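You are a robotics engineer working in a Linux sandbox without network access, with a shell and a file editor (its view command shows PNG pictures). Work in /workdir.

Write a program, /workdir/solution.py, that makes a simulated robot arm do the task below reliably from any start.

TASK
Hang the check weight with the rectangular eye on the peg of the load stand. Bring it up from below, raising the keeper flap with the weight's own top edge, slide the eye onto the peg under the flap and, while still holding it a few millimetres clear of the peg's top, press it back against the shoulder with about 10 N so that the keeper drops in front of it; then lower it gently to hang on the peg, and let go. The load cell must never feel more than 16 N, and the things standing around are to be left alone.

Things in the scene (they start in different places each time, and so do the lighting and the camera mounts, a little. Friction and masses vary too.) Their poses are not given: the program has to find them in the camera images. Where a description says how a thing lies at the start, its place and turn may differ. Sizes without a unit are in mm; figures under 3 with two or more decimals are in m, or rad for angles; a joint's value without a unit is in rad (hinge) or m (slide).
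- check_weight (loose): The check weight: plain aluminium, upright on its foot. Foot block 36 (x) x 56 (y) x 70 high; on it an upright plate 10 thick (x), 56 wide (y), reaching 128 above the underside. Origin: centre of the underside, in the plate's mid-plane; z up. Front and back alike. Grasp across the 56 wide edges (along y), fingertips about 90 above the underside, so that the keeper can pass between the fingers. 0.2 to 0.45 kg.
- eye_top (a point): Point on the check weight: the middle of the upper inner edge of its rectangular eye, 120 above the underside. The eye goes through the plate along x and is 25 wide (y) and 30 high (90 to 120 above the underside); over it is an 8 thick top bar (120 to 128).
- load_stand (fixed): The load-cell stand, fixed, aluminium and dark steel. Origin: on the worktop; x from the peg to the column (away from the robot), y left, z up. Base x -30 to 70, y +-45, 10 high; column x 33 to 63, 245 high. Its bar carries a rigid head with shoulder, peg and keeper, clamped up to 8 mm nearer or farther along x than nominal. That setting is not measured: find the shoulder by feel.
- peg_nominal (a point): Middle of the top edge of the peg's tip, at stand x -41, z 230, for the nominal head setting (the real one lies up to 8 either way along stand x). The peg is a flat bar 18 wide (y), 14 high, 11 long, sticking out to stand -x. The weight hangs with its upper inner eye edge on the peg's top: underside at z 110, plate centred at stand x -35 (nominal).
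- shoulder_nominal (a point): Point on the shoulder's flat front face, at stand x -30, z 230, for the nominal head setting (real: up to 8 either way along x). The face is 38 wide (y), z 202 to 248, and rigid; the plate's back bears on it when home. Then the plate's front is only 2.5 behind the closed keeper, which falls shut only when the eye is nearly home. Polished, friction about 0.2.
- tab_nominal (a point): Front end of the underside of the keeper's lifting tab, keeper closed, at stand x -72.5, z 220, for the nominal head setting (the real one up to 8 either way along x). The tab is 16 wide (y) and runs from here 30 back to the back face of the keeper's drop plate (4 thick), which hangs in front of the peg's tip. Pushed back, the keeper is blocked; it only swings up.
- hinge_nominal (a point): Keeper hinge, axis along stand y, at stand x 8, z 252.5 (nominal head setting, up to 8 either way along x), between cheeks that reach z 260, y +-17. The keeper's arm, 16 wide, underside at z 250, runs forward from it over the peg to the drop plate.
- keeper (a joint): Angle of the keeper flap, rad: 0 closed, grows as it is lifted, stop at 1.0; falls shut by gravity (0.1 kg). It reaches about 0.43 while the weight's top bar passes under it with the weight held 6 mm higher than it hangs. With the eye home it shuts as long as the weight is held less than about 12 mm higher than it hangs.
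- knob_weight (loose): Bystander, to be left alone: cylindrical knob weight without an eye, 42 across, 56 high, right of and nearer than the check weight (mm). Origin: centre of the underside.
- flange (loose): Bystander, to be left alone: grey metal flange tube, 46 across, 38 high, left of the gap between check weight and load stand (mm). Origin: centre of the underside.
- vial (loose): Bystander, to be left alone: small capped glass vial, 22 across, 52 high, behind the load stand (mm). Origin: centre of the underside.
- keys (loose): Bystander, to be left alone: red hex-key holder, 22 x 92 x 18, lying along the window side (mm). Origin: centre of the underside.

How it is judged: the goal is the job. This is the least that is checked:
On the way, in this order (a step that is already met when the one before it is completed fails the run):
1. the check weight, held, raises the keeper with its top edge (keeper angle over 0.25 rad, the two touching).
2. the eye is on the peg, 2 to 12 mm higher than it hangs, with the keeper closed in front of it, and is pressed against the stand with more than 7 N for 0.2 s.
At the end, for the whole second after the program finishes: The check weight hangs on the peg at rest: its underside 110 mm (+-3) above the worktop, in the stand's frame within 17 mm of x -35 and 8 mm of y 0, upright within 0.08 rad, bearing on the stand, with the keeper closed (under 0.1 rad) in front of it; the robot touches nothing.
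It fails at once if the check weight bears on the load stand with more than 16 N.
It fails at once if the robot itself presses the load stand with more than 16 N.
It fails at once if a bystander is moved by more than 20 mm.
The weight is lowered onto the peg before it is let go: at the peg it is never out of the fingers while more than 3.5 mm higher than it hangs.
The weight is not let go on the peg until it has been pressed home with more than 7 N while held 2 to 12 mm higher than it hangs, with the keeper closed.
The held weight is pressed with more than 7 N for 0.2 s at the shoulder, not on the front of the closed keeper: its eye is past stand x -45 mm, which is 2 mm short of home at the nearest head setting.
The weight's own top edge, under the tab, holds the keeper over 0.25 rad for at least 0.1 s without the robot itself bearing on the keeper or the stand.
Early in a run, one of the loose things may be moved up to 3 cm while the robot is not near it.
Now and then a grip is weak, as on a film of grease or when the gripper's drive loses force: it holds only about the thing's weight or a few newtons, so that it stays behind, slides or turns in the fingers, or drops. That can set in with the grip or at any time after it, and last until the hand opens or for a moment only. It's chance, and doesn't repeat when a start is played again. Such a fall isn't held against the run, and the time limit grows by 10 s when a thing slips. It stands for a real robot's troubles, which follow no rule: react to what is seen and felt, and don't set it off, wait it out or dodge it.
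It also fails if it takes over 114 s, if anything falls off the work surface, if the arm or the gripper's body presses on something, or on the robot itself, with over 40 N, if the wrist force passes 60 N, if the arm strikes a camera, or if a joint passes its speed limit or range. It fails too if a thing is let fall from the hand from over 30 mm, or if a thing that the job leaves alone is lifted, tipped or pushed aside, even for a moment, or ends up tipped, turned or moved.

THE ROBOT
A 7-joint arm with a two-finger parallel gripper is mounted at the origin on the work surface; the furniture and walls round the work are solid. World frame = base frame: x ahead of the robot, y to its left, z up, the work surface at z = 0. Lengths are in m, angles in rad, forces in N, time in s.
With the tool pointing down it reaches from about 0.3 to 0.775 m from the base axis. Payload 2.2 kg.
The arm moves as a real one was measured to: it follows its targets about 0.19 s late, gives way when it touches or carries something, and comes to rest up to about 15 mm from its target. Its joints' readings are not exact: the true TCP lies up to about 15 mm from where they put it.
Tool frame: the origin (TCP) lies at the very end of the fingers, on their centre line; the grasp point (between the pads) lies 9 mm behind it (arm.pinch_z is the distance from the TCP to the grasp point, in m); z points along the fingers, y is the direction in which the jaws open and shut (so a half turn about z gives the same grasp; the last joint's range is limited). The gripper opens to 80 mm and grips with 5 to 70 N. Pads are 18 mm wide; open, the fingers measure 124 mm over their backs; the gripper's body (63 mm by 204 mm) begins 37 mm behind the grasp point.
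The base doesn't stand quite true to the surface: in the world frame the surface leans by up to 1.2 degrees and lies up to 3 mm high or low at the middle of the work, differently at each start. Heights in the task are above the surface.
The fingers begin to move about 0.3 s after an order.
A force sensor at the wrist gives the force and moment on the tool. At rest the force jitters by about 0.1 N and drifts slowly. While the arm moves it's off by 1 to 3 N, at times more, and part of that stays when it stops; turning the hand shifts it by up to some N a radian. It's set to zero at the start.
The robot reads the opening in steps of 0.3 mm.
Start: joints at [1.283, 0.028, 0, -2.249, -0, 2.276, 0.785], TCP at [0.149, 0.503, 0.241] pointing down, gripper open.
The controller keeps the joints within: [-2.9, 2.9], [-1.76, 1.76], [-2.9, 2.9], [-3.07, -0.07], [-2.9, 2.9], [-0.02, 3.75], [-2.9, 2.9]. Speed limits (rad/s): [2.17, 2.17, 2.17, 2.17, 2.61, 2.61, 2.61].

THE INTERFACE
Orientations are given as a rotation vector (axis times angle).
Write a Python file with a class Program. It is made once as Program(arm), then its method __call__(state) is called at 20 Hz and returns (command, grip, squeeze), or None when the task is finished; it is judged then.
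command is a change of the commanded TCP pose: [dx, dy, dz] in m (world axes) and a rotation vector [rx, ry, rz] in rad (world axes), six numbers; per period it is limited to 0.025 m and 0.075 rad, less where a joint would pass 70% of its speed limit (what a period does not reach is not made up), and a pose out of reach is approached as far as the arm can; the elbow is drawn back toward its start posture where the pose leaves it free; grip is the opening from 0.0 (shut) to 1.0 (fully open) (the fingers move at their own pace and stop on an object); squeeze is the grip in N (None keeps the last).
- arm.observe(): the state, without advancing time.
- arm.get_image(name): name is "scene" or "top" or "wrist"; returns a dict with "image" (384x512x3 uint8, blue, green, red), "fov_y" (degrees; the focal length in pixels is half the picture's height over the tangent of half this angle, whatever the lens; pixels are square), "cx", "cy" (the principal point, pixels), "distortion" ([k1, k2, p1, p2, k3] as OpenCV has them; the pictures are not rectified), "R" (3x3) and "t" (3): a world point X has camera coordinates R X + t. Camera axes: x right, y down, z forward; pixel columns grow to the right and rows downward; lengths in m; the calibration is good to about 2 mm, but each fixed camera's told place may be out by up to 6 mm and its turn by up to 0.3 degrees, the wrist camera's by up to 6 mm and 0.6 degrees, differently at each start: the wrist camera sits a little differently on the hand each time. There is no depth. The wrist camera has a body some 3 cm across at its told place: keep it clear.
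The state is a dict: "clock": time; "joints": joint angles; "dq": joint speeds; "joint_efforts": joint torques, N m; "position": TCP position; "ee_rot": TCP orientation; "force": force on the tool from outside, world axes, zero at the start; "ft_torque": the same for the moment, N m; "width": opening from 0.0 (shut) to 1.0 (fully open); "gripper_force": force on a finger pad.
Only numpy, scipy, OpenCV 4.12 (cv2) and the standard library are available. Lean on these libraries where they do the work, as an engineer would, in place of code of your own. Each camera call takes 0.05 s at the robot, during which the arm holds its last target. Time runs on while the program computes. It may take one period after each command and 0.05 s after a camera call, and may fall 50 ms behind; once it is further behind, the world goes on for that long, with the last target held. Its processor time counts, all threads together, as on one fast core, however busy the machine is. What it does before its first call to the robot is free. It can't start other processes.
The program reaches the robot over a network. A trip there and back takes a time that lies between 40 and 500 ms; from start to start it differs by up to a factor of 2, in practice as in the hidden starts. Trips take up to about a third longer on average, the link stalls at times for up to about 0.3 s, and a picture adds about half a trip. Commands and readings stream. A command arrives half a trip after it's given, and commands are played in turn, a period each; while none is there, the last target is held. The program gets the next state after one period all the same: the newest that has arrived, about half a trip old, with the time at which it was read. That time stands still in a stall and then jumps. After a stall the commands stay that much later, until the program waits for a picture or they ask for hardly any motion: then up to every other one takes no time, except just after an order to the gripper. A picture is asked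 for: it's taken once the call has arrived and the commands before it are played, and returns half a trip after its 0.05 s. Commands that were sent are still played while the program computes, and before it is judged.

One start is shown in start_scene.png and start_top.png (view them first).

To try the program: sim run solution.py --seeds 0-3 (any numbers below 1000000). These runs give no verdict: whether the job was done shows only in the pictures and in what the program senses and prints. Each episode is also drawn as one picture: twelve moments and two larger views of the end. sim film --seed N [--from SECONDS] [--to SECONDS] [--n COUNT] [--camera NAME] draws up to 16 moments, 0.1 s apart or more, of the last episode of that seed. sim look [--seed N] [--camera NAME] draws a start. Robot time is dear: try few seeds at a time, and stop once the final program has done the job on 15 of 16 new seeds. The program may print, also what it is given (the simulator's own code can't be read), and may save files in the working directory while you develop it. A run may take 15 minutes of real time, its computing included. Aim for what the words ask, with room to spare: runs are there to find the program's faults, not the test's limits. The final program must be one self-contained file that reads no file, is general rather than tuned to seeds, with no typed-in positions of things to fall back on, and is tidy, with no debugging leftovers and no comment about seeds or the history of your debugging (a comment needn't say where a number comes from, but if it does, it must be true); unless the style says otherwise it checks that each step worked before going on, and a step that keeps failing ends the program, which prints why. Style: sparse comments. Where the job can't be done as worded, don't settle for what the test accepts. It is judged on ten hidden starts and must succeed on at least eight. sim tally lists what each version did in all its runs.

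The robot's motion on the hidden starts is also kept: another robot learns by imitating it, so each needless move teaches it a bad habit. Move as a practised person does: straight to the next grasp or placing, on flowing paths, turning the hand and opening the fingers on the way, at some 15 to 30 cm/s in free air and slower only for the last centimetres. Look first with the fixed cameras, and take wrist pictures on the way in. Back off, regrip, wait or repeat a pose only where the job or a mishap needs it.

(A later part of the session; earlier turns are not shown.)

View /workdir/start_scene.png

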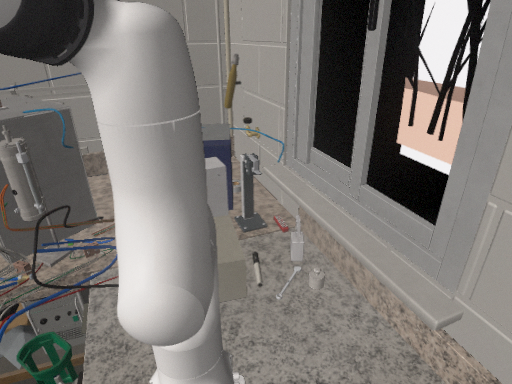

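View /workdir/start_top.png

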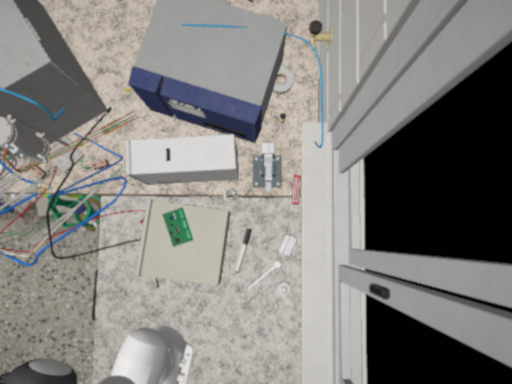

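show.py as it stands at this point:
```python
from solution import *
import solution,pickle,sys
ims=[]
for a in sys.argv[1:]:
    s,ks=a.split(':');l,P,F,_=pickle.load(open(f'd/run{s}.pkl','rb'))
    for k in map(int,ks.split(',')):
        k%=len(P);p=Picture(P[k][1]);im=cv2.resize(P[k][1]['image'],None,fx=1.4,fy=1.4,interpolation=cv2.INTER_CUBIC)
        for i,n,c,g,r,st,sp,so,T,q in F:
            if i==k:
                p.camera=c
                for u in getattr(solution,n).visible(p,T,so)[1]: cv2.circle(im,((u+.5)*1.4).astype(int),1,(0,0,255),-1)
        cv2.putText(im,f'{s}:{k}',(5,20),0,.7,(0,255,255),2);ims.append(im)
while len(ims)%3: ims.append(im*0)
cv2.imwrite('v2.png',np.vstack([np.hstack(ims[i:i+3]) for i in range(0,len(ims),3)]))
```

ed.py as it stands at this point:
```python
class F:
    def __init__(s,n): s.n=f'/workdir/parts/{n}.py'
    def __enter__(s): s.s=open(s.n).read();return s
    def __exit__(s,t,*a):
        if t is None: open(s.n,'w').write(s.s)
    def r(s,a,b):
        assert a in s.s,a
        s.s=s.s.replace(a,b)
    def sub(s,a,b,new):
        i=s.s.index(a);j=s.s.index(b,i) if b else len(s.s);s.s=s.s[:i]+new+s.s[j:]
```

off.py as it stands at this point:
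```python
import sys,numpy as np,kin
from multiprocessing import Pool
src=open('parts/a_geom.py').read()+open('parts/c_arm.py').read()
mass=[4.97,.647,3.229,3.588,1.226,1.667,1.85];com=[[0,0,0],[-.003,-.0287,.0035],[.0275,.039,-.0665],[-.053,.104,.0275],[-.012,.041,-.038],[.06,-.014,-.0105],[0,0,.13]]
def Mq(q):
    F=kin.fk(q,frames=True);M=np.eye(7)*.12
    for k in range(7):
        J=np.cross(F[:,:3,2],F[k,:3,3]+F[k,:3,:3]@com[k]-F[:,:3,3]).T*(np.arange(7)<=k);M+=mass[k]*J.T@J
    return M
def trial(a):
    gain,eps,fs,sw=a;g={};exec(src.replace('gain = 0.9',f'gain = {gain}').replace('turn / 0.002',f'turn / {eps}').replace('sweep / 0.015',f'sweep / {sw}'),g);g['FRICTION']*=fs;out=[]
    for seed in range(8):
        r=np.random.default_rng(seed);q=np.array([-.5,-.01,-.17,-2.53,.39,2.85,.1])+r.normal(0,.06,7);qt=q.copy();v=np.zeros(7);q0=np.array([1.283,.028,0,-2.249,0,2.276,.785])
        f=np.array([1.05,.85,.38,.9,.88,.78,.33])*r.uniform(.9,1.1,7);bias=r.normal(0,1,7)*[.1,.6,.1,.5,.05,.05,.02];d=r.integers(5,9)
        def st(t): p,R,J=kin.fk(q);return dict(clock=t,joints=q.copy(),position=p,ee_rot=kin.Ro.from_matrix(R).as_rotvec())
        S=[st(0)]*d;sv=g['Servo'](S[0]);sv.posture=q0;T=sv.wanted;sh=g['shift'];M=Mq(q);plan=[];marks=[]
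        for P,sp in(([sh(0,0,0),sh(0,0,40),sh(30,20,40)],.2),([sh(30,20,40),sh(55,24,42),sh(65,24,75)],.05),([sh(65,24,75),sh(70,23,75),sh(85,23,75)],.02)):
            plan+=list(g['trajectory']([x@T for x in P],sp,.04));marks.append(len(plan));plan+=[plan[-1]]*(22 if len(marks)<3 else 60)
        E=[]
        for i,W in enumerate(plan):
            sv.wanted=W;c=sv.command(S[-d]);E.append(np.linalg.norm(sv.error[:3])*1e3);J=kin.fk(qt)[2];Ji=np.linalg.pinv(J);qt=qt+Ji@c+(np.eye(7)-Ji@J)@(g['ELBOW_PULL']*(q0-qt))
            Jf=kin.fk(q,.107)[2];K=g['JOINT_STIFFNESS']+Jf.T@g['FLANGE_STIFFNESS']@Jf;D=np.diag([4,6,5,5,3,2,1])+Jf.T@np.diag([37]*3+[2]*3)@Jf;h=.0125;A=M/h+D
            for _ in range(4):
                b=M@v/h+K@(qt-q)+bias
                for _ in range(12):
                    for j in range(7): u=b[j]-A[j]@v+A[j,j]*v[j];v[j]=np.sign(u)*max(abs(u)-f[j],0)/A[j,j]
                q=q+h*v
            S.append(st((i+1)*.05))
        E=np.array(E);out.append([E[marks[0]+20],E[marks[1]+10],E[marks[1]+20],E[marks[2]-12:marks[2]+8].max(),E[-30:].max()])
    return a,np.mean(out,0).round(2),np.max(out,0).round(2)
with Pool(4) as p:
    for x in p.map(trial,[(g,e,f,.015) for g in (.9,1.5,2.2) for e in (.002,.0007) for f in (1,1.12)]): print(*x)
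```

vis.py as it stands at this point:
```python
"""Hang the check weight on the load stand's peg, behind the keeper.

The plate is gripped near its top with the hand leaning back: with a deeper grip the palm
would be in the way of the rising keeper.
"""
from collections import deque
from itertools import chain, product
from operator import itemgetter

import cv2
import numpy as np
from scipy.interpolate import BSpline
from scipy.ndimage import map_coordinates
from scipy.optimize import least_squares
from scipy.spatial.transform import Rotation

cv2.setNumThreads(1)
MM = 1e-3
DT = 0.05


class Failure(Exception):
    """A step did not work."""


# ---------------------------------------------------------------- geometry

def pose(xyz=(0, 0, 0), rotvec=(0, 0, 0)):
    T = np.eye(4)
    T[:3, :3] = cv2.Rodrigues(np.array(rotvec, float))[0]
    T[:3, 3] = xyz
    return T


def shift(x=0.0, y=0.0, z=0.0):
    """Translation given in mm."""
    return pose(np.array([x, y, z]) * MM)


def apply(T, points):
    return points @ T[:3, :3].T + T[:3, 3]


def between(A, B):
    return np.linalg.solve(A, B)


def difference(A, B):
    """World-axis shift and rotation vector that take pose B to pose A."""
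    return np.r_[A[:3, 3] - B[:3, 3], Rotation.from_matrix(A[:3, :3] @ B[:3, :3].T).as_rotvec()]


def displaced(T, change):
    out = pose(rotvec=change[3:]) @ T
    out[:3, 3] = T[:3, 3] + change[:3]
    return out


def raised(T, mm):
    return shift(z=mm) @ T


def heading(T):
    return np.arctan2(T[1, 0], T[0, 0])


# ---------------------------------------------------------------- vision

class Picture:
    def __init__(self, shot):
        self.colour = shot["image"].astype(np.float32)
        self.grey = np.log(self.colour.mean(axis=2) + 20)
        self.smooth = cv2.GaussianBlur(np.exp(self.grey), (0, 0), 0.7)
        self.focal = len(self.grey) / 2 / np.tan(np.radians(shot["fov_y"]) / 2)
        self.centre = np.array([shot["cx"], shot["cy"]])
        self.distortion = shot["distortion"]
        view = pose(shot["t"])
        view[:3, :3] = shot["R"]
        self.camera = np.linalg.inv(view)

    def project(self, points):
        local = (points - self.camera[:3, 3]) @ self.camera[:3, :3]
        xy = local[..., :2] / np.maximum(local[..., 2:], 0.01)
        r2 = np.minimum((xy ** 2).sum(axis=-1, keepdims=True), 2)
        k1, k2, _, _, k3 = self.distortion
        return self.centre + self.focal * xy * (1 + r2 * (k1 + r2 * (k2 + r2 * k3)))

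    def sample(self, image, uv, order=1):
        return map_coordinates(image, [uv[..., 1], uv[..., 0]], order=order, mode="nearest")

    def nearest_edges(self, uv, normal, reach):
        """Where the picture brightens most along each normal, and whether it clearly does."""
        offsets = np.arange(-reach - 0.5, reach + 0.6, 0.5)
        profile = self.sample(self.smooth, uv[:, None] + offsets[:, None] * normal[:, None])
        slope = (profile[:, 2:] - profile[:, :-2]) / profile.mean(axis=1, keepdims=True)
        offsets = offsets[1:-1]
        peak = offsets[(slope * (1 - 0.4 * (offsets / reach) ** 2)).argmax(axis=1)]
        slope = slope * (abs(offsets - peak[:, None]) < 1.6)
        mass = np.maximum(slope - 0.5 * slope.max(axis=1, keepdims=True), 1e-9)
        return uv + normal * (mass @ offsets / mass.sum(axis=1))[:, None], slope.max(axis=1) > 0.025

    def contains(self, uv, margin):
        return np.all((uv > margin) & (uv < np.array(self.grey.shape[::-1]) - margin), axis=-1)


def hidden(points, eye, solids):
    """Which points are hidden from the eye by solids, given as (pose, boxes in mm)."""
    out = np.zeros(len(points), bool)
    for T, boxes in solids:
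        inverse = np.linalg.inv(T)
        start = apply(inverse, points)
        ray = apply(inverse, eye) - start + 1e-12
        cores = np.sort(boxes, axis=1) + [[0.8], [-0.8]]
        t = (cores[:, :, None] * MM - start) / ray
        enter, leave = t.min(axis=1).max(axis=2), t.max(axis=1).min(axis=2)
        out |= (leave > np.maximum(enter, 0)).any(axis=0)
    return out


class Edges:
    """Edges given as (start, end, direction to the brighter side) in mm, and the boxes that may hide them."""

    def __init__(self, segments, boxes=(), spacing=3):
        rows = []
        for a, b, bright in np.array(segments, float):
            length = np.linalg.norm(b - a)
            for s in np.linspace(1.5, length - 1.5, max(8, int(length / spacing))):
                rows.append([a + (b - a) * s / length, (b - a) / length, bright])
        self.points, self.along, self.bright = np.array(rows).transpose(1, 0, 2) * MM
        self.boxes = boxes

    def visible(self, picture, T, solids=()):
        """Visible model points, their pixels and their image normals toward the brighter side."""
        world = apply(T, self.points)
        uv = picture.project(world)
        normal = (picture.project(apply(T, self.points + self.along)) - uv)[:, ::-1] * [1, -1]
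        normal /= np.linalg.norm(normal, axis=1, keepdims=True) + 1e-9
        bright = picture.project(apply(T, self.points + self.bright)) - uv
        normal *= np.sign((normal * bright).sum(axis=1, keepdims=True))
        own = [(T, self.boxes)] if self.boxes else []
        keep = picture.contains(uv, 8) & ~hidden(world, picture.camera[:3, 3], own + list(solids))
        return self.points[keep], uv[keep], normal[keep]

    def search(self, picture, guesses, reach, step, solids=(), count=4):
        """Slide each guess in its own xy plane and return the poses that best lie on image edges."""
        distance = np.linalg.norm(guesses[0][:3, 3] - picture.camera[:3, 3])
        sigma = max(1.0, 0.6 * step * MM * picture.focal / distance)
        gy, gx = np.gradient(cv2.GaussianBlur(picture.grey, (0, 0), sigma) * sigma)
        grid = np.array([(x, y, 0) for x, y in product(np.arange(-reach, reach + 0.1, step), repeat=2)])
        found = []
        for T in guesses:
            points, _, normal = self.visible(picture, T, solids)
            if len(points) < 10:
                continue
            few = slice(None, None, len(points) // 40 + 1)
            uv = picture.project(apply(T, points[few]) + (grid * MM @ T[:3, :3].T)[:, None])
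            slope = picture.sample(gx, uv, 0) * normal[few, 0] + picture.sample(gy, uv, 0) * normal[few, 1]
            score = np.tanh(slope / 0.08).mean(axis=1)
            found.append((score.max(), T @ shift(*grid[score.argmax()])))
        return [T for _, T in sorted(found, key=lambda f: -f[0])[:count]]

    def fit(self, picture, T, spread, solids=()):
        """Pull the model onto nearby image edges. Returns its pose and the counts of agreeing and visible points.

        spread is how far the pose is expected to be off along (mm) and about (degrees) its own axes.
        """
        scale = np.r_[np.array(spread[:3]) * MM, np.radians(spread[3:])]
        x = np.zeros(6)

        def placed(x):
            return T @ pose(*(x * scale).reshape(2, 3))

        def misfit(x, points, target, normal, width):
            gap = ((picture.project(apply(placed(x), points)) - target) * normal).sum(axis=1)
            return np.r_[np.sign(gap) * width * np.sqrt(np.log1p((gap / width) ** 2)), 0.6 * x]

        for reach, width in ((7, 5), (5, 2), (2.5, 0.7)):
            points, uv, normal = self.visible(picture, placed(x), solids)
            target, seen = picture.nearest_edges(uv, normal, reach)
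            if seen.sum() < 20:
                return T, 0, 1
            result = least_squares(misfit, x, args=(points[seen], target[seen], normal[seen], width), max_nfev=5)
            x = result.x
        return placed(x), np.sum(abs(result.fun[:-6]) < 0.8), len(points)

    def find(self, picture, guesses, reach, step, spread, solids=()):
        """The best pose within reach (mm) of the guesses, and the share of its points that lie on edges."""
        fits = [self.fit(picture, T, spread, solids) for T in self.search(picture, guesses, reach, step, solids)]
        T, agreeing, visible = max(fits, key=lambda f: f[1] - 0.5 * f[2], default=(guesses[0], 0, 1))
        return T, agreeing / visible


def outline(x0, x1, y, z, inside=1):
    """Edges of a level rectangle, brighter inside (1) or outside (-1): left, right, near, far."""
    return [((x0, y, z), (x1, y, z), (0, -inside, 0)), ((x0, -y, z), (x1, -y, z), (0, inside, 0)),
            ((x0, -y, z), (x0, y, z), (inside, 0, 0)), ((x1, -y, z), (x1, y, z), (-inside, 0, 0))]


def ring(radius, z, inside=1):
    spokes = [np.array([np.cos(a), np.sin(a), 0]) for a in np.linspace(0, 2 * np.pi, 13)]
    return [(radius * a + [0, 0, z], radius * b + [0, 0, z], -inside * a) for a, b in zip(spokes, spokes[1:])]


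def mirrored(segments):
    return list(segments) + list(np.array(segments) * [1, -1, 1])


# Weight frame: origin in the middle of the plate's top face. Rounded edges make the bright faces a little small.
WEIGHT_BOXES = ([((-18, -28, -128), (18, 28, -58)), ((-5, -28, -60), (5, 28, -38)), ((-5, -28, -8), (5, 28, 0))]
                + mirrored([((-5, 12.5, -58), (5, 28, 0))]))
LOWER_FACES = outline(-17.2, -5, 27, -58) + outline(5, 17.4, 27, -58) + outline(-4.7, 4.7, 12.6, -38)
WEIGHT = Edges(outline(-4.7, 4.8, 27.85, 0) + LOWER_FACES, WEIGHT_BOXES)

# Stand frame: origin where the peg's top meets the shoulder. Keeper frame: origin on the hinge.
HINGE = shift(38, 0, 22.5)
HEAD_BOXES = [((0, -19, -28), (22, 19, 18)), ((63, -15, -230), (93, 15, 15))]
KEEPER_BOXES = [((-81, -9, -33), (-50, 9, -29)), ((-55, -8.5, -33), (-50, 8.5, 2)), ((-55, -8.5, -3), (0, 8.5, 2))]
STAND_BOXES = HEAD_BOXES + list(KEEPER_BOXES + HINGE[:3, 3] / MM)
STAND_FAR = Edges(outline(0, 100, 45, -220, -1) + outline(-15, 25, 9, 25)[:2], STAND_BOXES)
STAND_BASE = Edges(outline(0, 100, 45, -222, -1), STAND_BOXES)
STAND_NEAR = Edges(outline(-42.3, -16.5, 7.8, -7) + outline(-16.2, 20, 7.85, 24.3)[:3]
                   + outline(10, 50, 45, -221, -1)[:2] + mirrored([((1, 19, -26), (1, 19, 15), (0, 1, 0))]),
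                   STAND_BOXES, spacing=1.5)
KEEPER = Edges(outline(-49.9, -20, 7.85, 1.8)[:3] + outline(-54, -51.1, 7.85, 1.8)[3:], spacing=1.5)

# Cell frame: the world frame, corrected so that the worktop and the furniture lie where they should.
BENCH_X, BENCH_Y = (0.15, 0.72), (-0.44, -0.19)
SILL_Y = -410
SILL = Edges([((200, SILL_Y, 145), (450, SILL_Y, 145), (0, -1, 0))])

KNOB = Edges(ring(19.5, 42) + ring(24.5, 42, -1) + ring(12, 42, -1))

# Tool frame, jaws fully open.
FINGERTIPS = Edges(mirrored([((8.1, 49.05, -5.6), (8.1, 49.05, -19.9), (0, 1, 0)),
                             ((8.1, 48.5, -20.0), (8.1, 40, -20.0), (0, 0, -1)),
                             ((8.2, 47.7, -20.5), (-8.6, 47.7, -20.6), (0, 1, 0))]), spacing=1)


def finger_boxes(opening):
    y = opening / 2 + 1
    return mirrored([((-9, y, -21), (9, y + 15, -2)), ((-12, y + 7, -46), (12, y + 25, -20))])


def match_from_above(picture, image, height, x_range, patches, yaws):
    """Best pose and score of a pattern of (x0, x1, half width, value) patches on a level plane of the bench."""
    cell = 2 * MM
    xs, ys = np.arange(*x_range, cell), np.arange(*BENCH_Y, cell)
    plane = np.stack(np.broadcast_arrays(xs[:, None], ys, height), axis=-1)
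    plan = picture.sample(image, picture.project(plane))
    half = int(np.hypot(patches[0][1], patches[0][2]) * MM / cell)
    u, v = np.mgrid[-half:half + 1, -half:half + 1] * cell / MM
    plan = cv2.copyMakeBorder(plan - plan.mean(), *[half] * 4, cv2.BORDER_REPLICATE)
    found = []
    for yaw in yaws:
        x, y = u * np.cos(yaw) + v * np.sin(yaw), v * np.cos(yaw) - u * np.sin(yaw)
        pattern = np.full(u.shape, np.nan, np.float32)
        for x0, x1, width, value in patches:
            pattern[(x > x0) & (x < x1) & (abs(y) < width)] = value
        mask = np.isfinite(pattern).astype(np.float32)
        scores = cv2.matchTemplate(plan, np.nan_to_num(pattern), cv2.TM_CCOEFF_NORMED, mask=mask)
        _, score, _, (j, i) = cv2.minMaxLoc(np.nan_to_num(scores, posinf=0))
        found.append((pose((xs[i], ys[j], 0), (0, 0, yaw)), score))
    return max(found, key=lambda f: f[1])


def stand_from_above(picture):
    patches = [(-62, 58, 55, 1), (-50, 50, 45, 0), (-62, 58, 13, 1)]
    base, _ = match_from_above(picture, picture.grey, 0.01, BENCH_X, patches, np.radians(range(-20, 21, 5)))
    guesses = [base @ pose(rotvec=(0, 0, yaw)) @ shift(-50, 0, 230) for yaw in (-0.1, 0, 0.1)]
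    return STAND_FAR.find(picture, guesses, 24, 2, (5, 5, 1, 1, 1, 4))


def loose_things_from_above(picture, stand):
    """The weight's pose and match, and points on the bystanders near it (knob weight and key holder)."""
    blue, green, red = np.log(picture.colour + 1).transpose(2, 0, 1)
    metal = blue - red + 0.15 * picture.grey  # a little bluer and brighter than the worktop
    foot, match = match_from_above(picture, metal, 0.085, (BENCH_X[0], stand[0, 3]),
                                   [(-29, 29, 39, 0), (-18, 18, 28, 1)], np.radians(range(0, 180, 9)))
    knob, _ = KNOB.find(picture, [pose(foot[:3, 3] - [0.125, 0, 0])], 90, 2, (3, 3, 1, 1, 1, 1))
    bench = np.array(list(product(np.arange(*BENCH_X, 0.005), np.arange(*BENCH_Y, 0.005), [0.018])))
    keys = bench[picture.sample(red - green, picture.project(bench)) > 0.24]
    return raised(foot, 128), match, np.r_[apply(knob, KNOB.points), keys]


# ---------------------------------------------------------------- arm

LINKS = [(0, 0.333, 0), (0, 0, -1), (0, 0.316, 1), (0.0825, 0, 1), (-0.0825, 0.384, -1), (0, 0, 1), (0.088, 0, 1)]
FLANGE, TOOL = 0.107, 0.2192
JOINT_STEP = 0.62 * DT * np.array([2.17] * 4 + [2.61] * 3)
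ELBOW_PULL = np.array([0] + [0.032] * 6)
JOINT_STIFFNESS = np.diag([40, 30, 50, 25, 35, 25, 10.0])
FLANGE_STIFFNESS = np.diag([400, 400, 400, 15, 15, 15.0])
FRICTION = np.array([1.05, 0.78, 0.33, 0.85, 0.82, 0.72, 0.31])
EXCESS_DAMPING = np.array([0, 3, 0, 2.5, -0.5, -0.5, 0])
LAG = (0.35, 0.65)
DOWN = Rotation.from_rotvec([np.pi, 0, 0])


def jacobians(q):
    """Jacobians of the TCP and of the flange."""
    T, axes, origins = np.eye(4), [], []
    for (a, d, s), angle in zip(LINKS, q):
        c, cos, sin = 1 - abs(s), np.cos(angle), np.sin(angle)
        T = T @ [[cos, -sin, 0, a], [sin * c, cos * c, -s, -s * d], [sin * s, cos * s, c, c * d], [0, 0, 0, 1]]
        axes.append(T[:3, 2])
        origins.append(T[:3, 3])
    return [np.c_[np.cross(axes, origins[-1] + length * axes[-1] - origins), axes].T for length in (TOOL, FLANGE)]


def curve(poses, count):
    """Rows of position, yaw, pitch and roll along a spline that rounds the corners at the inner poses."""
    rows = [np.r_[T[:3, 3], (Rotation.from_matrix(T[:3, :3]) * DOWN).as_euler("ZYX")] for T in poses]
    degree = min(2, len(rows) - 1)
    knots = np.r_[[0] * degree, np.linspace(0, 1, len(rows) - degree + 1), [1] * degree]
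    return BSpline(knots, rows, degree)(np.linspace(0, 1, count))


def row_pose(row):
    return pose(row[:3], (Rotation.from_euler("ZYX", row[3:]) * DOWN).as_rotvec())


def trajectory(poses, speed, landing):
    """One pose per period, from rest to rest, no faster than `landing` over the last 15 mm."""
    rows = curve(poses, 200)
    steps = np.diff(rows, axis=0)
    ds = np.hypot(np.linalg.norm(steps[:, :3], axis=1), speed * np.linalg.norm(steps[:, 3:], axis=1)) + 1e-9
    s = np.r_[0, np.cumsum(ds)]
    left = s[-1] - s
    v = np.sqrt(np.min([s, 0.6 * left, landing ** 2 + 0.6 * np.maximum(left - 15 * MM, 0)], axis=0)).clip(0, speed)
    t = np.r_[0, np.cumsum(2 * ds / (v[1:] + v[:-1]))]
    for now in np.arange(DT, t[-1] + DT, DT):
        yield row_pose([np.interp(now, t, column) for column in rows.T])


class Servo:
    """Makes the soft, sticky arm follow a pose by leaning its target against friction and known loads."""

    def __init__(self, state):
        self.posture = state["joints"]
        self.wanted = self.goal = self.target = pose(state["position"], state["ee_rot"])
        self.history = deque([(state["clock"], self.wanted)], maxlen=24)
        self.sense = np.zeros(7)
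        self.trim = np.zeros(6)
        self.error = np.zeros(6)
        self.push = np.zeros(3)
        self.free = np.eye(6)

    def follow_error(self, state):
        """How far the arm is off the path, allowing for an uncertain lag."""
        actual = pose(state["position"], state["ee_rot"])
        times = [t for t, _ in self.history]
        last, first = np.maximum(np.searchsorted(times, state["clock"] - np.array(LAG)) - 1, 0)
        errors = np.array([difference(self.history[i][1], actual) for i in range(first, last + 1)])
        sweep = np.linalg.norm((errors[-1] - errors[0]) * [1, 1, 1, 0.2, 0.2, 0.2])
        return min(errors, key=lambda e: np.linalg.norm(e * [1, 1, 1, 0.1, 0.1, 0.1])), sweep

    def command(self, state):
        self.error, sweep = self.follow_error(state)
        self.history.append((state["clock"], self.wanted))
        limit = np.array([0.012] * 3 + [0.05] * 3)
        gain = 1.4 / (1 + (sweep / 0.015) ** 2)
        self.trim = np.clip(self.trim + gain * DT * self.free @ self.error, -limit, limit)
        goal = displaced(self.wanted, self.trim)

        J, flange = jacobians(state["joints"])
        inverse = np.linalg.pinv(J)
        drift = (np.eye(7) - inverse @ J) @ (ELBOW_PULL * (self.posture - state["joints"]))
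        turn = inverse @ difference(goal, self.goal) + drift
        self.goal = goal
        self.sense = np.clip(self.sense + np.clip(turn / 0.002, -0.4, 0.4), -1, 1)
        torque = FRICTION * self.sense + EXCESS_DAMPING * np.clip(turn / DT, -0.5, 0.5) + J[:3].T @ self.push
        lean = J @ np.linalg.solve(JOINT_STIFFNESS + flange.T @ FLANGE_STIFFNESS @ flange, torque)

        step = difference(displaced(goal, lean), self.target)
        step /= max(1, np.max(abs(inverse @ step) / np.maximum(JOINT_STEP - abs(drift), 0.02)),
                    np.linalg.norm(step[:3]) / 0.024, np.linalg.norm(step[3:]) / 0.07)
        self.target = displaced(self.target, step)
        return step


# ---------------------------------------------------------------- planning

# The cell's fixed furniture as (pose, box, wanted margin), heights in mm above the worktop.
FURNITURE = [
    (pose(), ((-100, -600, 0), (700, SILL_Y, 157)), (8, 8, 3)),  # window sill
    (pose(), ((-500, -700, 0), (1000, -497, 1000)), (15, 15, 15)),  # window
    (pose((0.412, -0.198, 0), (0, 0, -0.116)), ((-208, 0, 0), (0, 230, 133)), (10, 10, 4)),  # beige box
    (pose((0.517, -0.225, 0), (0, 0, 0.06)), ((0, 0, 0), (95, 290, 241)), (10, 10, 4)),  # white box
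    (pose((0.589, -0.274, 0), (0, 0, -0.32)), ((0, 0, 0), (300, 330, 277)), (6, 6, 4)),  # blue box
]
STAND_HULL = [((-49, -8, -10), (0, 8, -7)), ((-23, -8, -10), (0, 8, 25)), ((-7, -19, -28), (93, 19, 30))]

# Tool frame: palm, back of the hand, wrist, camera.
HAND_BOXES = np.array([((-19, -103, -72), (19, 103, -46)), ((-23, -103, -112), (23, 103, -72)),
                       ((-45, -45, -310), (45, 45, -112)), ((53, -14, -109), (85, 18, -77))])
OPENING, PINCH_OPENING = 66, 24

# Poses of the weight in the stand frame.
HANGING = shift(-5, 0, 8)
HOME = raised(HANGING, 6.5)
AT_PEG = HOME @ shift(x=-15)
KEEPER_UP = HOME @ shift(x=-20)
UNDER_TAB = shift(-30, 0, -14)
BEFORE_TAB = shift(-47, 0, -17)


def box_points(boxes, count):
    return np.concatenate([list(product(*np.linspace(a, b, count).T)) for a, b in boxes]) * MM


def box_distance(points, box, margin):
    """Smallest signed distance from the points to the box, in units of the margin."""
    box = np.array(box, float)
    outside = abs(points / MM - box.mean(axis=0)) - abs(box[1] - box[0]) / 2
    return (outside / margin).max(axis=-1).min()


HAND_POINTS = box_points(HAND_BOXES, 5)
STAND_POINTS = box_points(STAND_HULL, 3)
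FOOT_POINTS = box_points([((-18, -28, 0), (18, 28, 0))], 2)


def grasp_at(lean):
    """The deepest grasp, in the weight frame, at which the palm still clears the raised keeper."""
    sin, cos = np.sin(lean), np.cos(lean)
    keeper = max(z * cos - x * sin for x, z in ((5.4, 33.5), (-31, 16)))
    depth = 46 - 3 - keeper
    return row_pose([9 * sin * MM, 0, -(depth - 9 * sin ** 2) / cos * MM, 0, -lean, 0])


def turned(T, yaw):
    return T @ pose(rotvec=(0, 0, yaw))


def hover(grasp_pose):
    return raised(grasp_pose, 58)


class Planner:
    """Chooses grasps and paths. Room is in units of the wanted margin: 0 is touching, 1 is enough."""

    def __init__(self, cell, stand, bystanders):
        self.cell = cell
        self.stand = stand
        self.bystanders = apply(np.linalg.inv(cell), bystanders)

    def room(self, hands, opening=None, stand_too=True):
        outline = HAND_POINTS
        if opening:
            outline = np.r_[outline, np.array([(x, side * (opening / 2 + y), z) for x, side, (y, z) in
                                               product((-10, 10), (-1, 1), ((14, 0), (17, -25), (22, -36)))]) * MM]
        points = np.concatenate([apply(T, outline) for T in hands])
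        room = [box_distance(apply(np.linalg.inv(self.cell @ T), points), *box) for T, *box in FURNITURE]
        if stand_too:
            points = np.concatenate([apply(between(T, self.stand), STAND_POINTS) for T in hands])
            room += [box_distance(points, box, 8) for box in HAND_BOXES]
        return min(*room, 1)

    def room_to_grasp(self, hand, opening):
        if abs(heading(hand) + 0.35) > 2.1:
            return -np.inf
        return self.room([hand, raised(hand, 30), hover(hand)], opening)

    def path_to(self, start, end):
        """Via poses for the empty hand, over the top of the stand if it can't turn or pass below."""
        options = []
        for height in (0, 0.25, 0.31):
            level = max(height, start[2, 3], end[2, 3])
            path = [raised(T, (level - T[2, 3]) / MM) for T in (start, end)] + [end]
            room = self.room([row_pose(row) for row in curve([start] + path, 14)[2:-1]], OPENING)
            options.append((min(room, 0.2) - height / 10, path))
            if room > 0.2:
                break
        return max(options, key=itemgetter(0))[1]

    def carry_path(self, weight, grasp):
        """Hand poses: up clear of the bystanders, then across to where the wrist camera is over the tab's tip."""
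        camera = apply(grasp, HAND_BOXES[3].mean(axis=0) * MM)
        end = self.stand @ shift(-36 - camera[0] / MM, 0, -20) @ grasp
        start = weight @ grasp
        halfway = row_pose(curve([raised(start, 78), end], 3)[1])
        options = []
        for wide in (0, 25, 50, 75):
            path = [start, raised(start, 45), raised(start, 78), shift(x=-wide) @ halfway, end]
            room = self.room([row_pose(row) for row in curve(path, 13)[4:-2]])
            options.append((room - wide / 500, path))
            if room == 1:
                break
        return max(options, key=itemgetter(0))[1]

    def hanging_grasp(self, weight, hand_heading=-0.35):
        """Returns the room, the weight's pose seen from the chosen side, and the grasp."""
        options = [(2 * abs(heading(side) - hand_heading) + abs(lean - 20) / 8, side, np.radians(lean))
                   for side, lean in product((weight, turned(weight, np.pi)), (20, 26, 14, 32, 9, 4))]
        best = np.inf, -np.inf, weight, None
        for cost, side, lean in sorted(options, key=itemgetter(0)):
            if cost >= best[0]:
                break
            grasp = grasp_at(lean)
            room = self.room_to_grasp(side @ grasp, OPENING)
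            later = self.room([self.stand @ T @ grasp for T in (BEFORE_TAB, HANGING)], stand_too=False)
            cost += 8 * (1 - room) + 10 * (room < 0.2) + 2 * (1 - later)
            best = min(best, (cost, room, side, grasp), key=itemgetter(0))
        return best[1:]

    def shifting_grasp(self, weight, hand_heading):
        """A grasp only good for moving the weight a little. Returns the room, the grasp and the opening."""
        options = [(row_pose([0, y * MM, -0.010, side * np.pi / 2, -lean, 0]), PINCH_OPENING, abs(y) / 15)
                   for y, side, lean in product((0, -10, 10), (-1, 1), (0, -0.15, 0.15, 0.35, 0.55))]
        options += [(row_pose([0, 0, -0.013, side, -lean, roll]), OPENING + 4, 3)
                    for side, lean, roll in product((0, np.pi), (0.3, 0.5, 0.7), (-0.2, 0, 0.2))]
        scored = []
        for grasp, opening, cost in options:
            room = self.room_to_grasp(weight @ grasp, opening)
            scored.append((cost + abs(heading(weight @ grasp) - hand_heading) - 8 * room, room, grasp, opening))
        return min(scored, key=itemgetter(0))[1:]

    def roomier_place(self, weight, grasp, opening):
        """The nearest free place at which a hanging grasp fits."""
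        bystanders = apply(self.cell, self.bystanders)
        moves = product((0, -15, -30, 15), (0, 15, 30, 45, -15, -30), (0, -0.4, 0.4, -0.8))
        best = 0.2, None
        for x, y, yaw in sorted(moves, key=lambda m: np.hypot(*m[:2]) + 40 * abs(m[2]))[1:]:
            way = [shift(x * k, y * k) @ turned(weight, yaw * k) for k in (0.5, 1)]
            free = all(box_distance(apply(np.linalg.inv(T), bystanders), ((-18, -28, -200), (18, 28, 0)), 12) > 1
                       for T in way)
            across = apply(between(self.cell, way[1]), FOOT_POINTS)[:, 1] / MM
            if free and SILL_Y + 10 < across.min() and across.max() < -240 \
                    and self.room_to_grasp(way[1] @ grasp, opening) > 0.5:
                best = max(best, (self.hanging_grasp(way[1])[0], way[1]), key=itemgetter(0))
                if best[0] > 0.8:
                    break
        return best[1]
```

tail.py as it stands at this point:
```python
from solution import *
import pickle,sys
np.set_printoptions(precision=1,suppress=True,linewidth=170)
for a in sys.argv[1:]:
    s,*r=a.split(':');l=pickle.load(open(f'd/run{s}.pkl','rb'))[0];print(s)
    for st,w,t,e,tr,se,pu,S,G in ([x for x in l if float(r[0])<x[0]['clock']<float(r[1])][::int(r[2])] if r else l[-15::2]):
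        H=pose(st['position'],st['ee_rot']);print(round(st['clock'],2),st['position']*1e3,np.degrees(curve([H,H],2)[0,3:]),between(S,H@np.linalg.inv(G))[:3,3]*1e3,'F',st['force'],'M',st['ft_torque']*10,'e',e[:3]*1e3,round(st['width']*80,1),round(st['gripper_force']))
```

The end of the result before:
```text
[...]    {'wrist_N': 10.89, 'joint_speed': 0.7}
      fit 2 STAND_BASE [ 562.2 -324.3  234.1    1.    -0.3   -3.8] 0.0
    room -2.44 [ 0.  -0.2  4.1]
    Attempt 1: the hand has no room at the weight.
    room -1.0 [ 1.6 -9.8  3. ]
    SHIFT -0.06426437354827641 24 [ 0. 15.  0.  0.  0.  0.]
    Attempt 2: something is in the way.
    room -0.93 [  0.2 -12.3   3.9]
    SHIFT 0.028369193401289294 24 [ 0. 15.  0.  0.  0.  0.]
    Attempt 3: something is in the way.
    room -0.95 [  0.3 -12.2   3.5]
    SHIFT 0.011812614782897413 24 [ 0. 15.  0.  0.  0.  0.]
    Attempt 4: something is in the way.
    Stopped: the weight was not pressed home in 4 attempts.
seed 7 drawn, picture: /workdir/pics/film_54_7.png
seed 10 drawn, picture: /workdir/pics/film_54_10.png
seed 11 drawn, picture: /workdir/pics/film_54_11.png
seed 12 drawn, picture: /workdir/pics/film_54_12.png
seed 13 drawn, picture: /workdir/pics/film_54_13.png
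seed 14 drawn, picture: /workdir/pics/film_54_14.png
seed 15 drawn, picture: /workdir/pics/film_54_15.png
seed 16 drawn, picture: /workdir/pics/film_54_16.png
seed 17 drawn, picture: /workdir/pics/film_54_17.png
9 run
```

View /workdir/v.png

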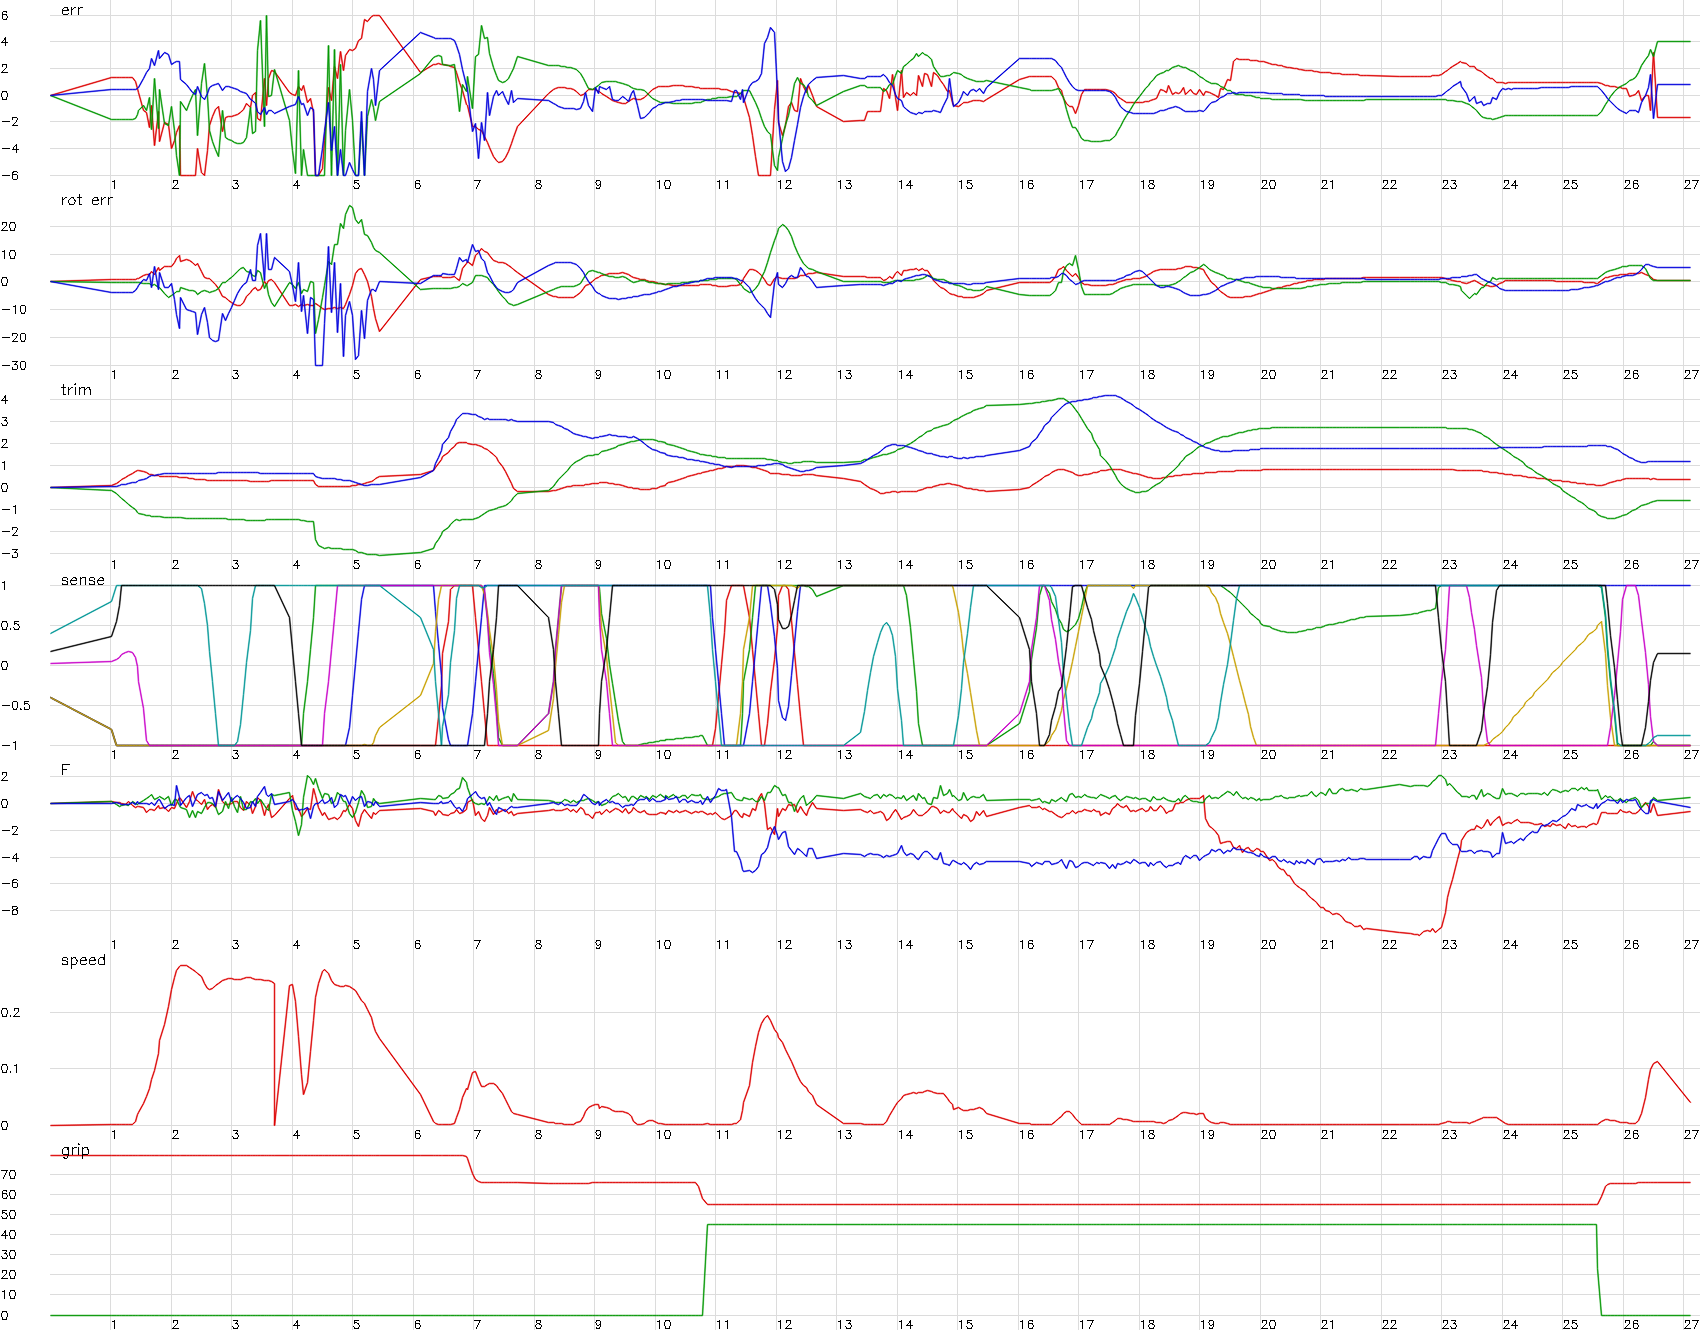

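```bash
cd /workdir; python3 - <<'E'
s=open('off.py').read()
s=s.replace("'gain = 0.9'","'gain = 1.4'").replace("f'turn / {eps}'","f'turn / np.array({eps})*1e3'").replace("E.append(np.linalg.norm(sv.error[:3])*1e3)","E.append(abs(sv.error[1:3])*1e3)")
s=s.replace("[E[marks[0]+20],E[marks[1]+10],E[marks[1]+20],E[marks[2]-12:marks[2]+8].max(),E[-30:].max()]","np.r_[E[marks[1]+10],E[marks[2]-12:marks[2]+8].max(0),E[-30:].max(0)]").replace("range(8):","range(10):").replace("(22 if","(14 if").replace("sh(70,23,75),sh(85,23,75)","sh(70,24+2*(-1)**seed,75),sh(85,24+2*(-1)**seed,75)").replace("[-.5,-.01,-.17","[-.5,.15,-.1").replace("-2.53,.39","-2.3,.39").replace("[.1,.6,.1,.5,.05,.05,.02]","[.1,.4,.1,.3,.05,.05,.02]")
s=s[:s.index("    for x in p.map")]+"    for x in p.map(trial,[(g,[e1,e,e3,e,ew,ew,ew],f,.015) for g in (1,1.4) for e1,e3,e,ew in ((2,2,2,2),(10,2,2,2),(25,2,2,2),(25,1,2,2),(25,1,1,1),(25,1,2,5)) for f in (1,)]): print(*x)\n"
open('off.py','w').write(s)
E
OPENBLAS_NUM_THREADS=1 python3 off.py; python3 show.py 14:2 17:2,3; python3 tail.py 17:9:13:4
```

View /workdir/v2.png

```text
(1, [2, 2, 2, 2, 2, 2, 2], 1, 0.015) [0.59 0.44 0.44 1.03 0.17 0.3 ] [2.18 1.45 0.82 1.42 0.35 1.  ]
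(1, [10, 2, 2, 2, 2, 2, 2], 1, 0.015) [0.49 0.44 0.4  1.02 0.19 0.3 ] [1.41 1.45 0.76 1.42 0.55 1.  ]
(1, [25, 2, 2, 2, 2, 2, 2], 1, 0.015) [0.39 0.45 0.41 1.02 0.19 0.31] [1.34 1.45 0.65 1.42 0.58 1.  ]
(1, [25, 2, 1, 2, 2, 2, 2], 1, 0.015) [0.39 0.45 0.41 1.02 0.19 0.31] [1.34 1.45 0.65 1.42 0.58 1.  ]
(1, [25, 1, 1, 1, 1, 1, 1], 1, 0.015) [0.39 0.53 0.44 0.89 0.21 0.29] [1.4  1.45 0.64 1.34 0.59 0.79]
(1, [25, 2, 1, 2, 5, 5, 5], 1, 0.015) [0.44 0.46 0.4  1.   0.2  0.32] [1.32 1.48 0.65 1.34 0.58 0.96]
(1.4, [2, 2, 2, 2, 2, 2, 2], 1, 0.015) [0.49 0.8  0.47 1.19 0.16 0.41] [2.17 1.84 0.86 1.63 0.29 1.36]
(1.4, [10, 2, 2, 2, 2, 2, 2], 1, 0.015) [0.43 0.74 0.47 1.17 0.19 0.38] [1.34 1.84 0.77 1.63 0.49 1.36]
(1.4, [25, 2, 2, 2, 2, 2, 2], 1, 0.015) [0.3  0.72 0.49 1.16 0.19 0.43] [1.01 1.86 0.88 1.63 0.55 1.36]
(1.4, [25, 2, 1, 2, 2, 2, 2], 1, 0.015) [0.3  0.72 0.49 1.16 0.19 0.43] [1.01 1.86 0.88 1.63 0.55 1.36]
(1.4, [25, 1, 1, 1, 1, 1, 1], 1, 0.015) [0.3  0.84 0.5  1.09 0.21 0.46] [1.07 1.68 0.92 1.46 0.51 0.97]
(1.4, [25, 2, 1, 2, 5, 5, 5], 1, 0.015) [0.3  0.86 0.47 1.13 0.19 0.46] [0.99 1.87 0.73 1.53 0.55 1.36]
17
9.02 [ 391.5 -384.1  174. ] [-72.1 -20.1  -0.6] [-158.8  -81.2  -46.8] F [ 0.5 -1.1 -0. ] M [5.3 1.4 0.3] e [1.7 4.8 1.2] 66.1 0
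9.22 [ 392.7 -385.2  175.3] [-60.9 -19.6  -0.2] [-155.8  -81.4  -45.6] F [ 0.6 -0.2  0. ] M [4.5 2.4 0.1] e [0.9 3.  1.3] 66.1 0
9.42 [ 394.4 -385.9  176.7] [-51.3 -19.3   0.4] [-152.7  -80.9  -44.2] F [ 0.1 -0.5  0.6] M [4.1 3.2 0.3] e [-0.5  1.5  0.9] 66.1 0
9.62 [ 394.4 -387.8  178.2] [-42.8 -19.6   0.4] [-151.6  -81.8  -42.8] F [-0.  -0.9  0.2] M [3.4 3.9 0.4] e [-0.2  1.2  0.6] 66.1 0
9.82 [ 393.  -389.2  178.7] [-37.1 -19.9   0.1] [-152.3  -82.3  -42.1] F [ 0.5 -0.7  0.3] M [3.2 4.3 0.3] e [1.3 1.3 0.6] 65.9 0
10.65 [ 392.2 -389.7  178.9] [-32.6 -20.2  -0.6] [-158.7  -67.3  -41. ] F [ 0.5 -0.4  0.4] M [3.1 4.5 0.3] e [2.3 0.3 1.2] 66.1 0
10.85 [ 392.2 -389.7  178.9] [-32.6 -20.2  -0.6] [-158.7  -67.3  -41. ] F [ 0.4 -0.4  0.3] M [3.1 4.6 0.4] e [2.3 0.3 1.2] 66.1 0
11.08 [ 393.6 -391.1  181.8] [-32.3 -20.5  -0.8] [-157.3  -68.4  -38.1] F [0.5 0.  0.1] M [3.  4.9 0.3] e [ 0.9  1.7 -0.7] 66.1 0
11.28 [ 397.2 -392.3  196.5] [-31.9 -20.   -0.4] [-153.5  -69.3  -23.5] F [ 0.5 -0.4 -0.9] M [3.2 4.8 0.3] e [-2.7  2.8 -0.8] 55.3 0
11.48 [ 399.4 -391.5  232.8] [-31.1 -17.8   0. ] [-150.7  -68.    12.5] F [-0.4 -0.6  1.3] M [2.1 4.1 0.2] e [-5.1  2.3 -3. ] 34.7 0
11.68 [ 400.1 -388.2  248.4] [-30.8 -13.   -0.1] [-149.2  -64.8   27.2] F [ 0.3 -1.2  3. ] M [1.8 2.5 0.3] e [-6.8 -0.2  1.1] 24.4 0
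11.88 [ 397.1 -387.3  211.6] [-30.9  -9.9  -0.5] [-151.9  -64.8  -10. ] F [ 1.  -0.5  0.7] M [1.4 2.6 0.3] e [-4.6 -0.5  1.6] 23.9 0
12.05 [ 395.  -387.7  176.9] [-30.7  -9.   -0.6] [-154.1  -66.   -44.8] F [ 0.7 -0.9  0. ] M [1.4 2.6 0.3] e [-2.6  0.1 -1.8] 23.9 0
12.28 [ 394.5 -387.5  155.2] [-30.8  -8.7  -0.7] [-154.6  -66.2  -66.6] F [ 0.8  0.  -0.3] M [1.5 2.3 0.4] e [-2.2 -0.1 -0.2] 23.9 0
12.47 [ 395.  -387.4  147.5] [-30.9  -8.8  -0.7] [-154.2  -66.2  -74.3] F [0.4 0.1 0.2] M [1.4 2.1 0.1] e [-2.7 -0.2 -0.7] 23.9 0
```

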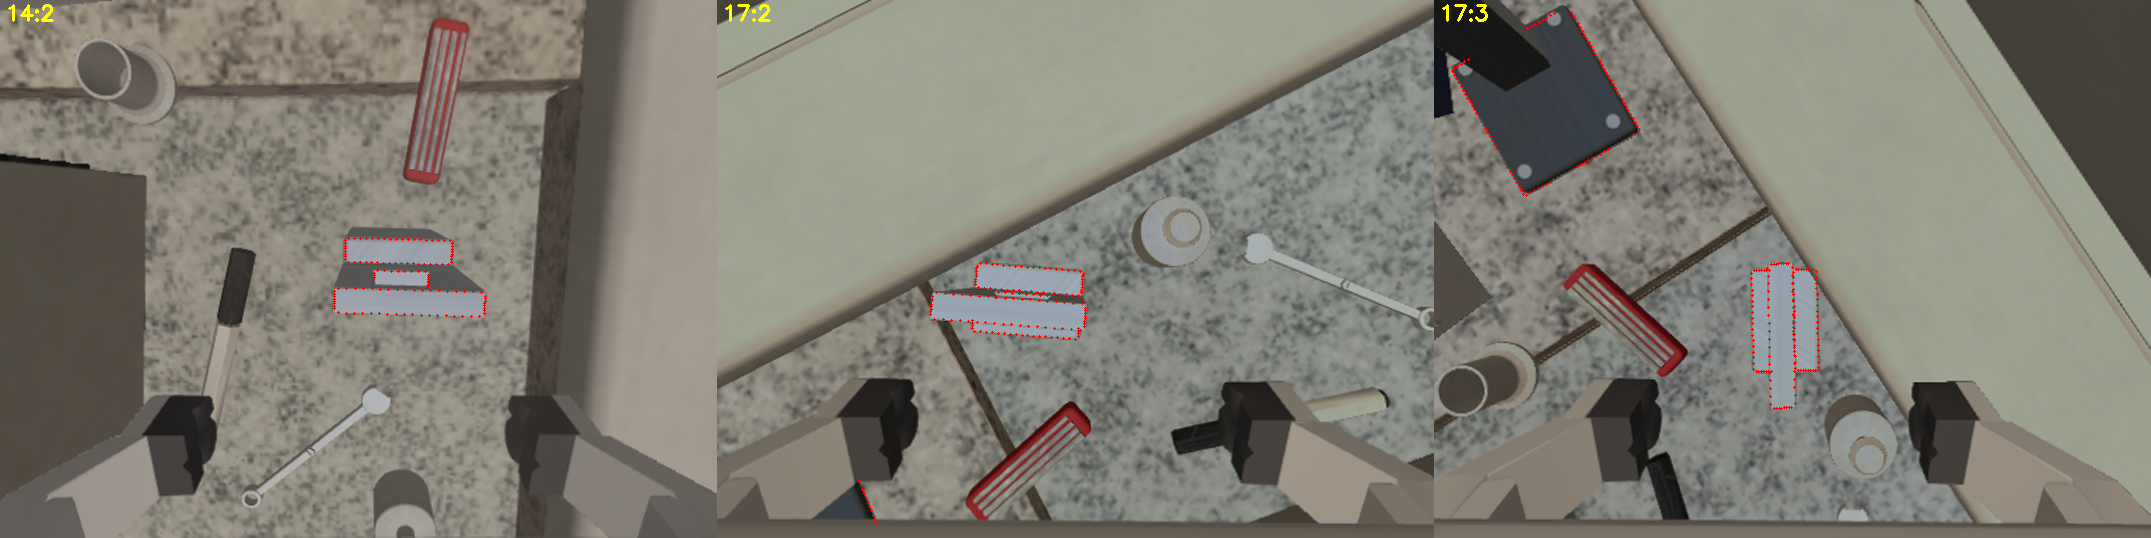

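```bash
cd /workdir; python3 - <<'E'
from ed import F
with F('b_vis') as f:
    f.sub("STAND_BASE =","STAND_NEAR =","")
    f.s+='''def worktop_offset(top, wrist, worktop):
    """How far the worktop's speckle lies in the wrist picture from where the top picture has it, and the match."""
    cell, reach = 2 * MM, 13
    grid = np.dstack([*np.mgrid[-60:61, -50:51] * cell, np.zeros((121, 101))])
    speckles = []
    for picture, points in ((top, grid + [*worktop[:2, 3], 0]), (wrist, apply(worktop, grid))):
        uv = picture.project(points)
        plan = picture.sample(picture.grey, uv)
        detail = cv2.GaussianBlur(plan, (0, 0), 1.2) - cv2.GaussianBlur(plan, (0, 0), 3)
        speckles.append(picture.contains(uv, 0) * detail / np.sqrt(cv2.GaussianBlur(detail ** 2, (0, 0), 4) + 1e-4))
    scores = cv2.matchTemplate(speckles[1], speckles[0][reach:-reach, reach:-reach], cv2.TM_CCOEFF_NORMED)
    _, match, _, (j, i) = cv2.minMaxLoc(scores)
    return (np.array([i, j]) - reach) * cell, match


'''
with F('c_arm') as f:
    f.r("turn / 0.002","turn / REVERSAL");f.r("LAG =","REVERSAL = np.array([0.025] + [0.002] * 6)  # joint travel over which the friction changes sides\nLAG =");f.r("gain = 1.4","gain = 1.1")
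    f.r('''        self.error, sweep = self.follow_error(state)
''','''        self.error, sweep = self.follow_error(state)
        fresh = state["clock"] > self.history[-1][0]
''');f.r("gain = 1.1 /","gain = 1.1 * fresh /")
E
cat parts/{a_geom,b_vis}.py > vis.py; python3 - <<'E'
from vis import *
import pickle
np.set_printoptions(precision=1,suppress=True,linewidth=170)
for s in range(4,18):
    l,P,F,m=pickle.load(open(f'd/run{s}.pkl','rb'));w=[f for f in F if f[0]==2];p=Picture(P[2][1]);p.camera=w[0][2];W=w[0][8]
    o,q=worktop_offset(Picture(P[0][1]),p,turned(W,-heading(W))@shift(z=-128))
    print(s,o*1e3,round(q,2),(w[-1][8]-F[0][8])[:2,3]*1e3,sorted(set((round(x[0]['width']*80,1)) for x in l if x[0]['gripper_force']>5)),np.percentile([x[0]['gripper_force'] for x in l if 54<x[0]['width']*80<55.5],[3,97]))
E
```

```text
4 [  2. -10.] 0.48 [ -0.1 -12.5] [9.6, 55.1] [45. 45.]
5 [ -2. -10.] 0.39 [-5.3 -6.1] [55.1, 55.6] [45. 45.]
6 [-2. -8.] 0.54 [-1.7 -6.4] [55.1, 55.6, 56.1] [45. 45.]
7 [-2. -8.] 0.51 [-2.8 -6.1] [55.1] [45. 45.]
8 [-2. -8.] 0.47 [-4.4 -6.3] [54.8, 55.8, 56.1] [45. 45.]
9 [-6. -8.] 0.63 [-9.2 -4.6] [55.1] [45. 45.]
10 [ -4. -16.] 0.36 [ -6.3 -12.3] [55.1] [45. 45.]
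11 [ 8. -6.] 0.52 [ 9.1 -3.4] [55.1, 55.3] [45. 45.]
12 [ -2. -10.] 0.43 [-2.3 -7.9] [55.1, 55.3] [45. 45.]
13 [-12. -16.] 0.47 [-11.4 -13. ] [9.6, 55.1] [45. 45.]
14 [ -2. -14.] 0.49 [0. 0.] [9.3, 54.8, 55.1, 55.3] [45. 45.]
15 [ 0. -8.] 0.68 [-2.  -6.7] [55.1] [45. 45.]
16 [ 4. -8.] 0.39 [ 1.1 -3.3] [55.1] [45. 45.]
17 [  6. -26.] 0.33 [ 4.  -0.3] [] [0.1 2.9]
```

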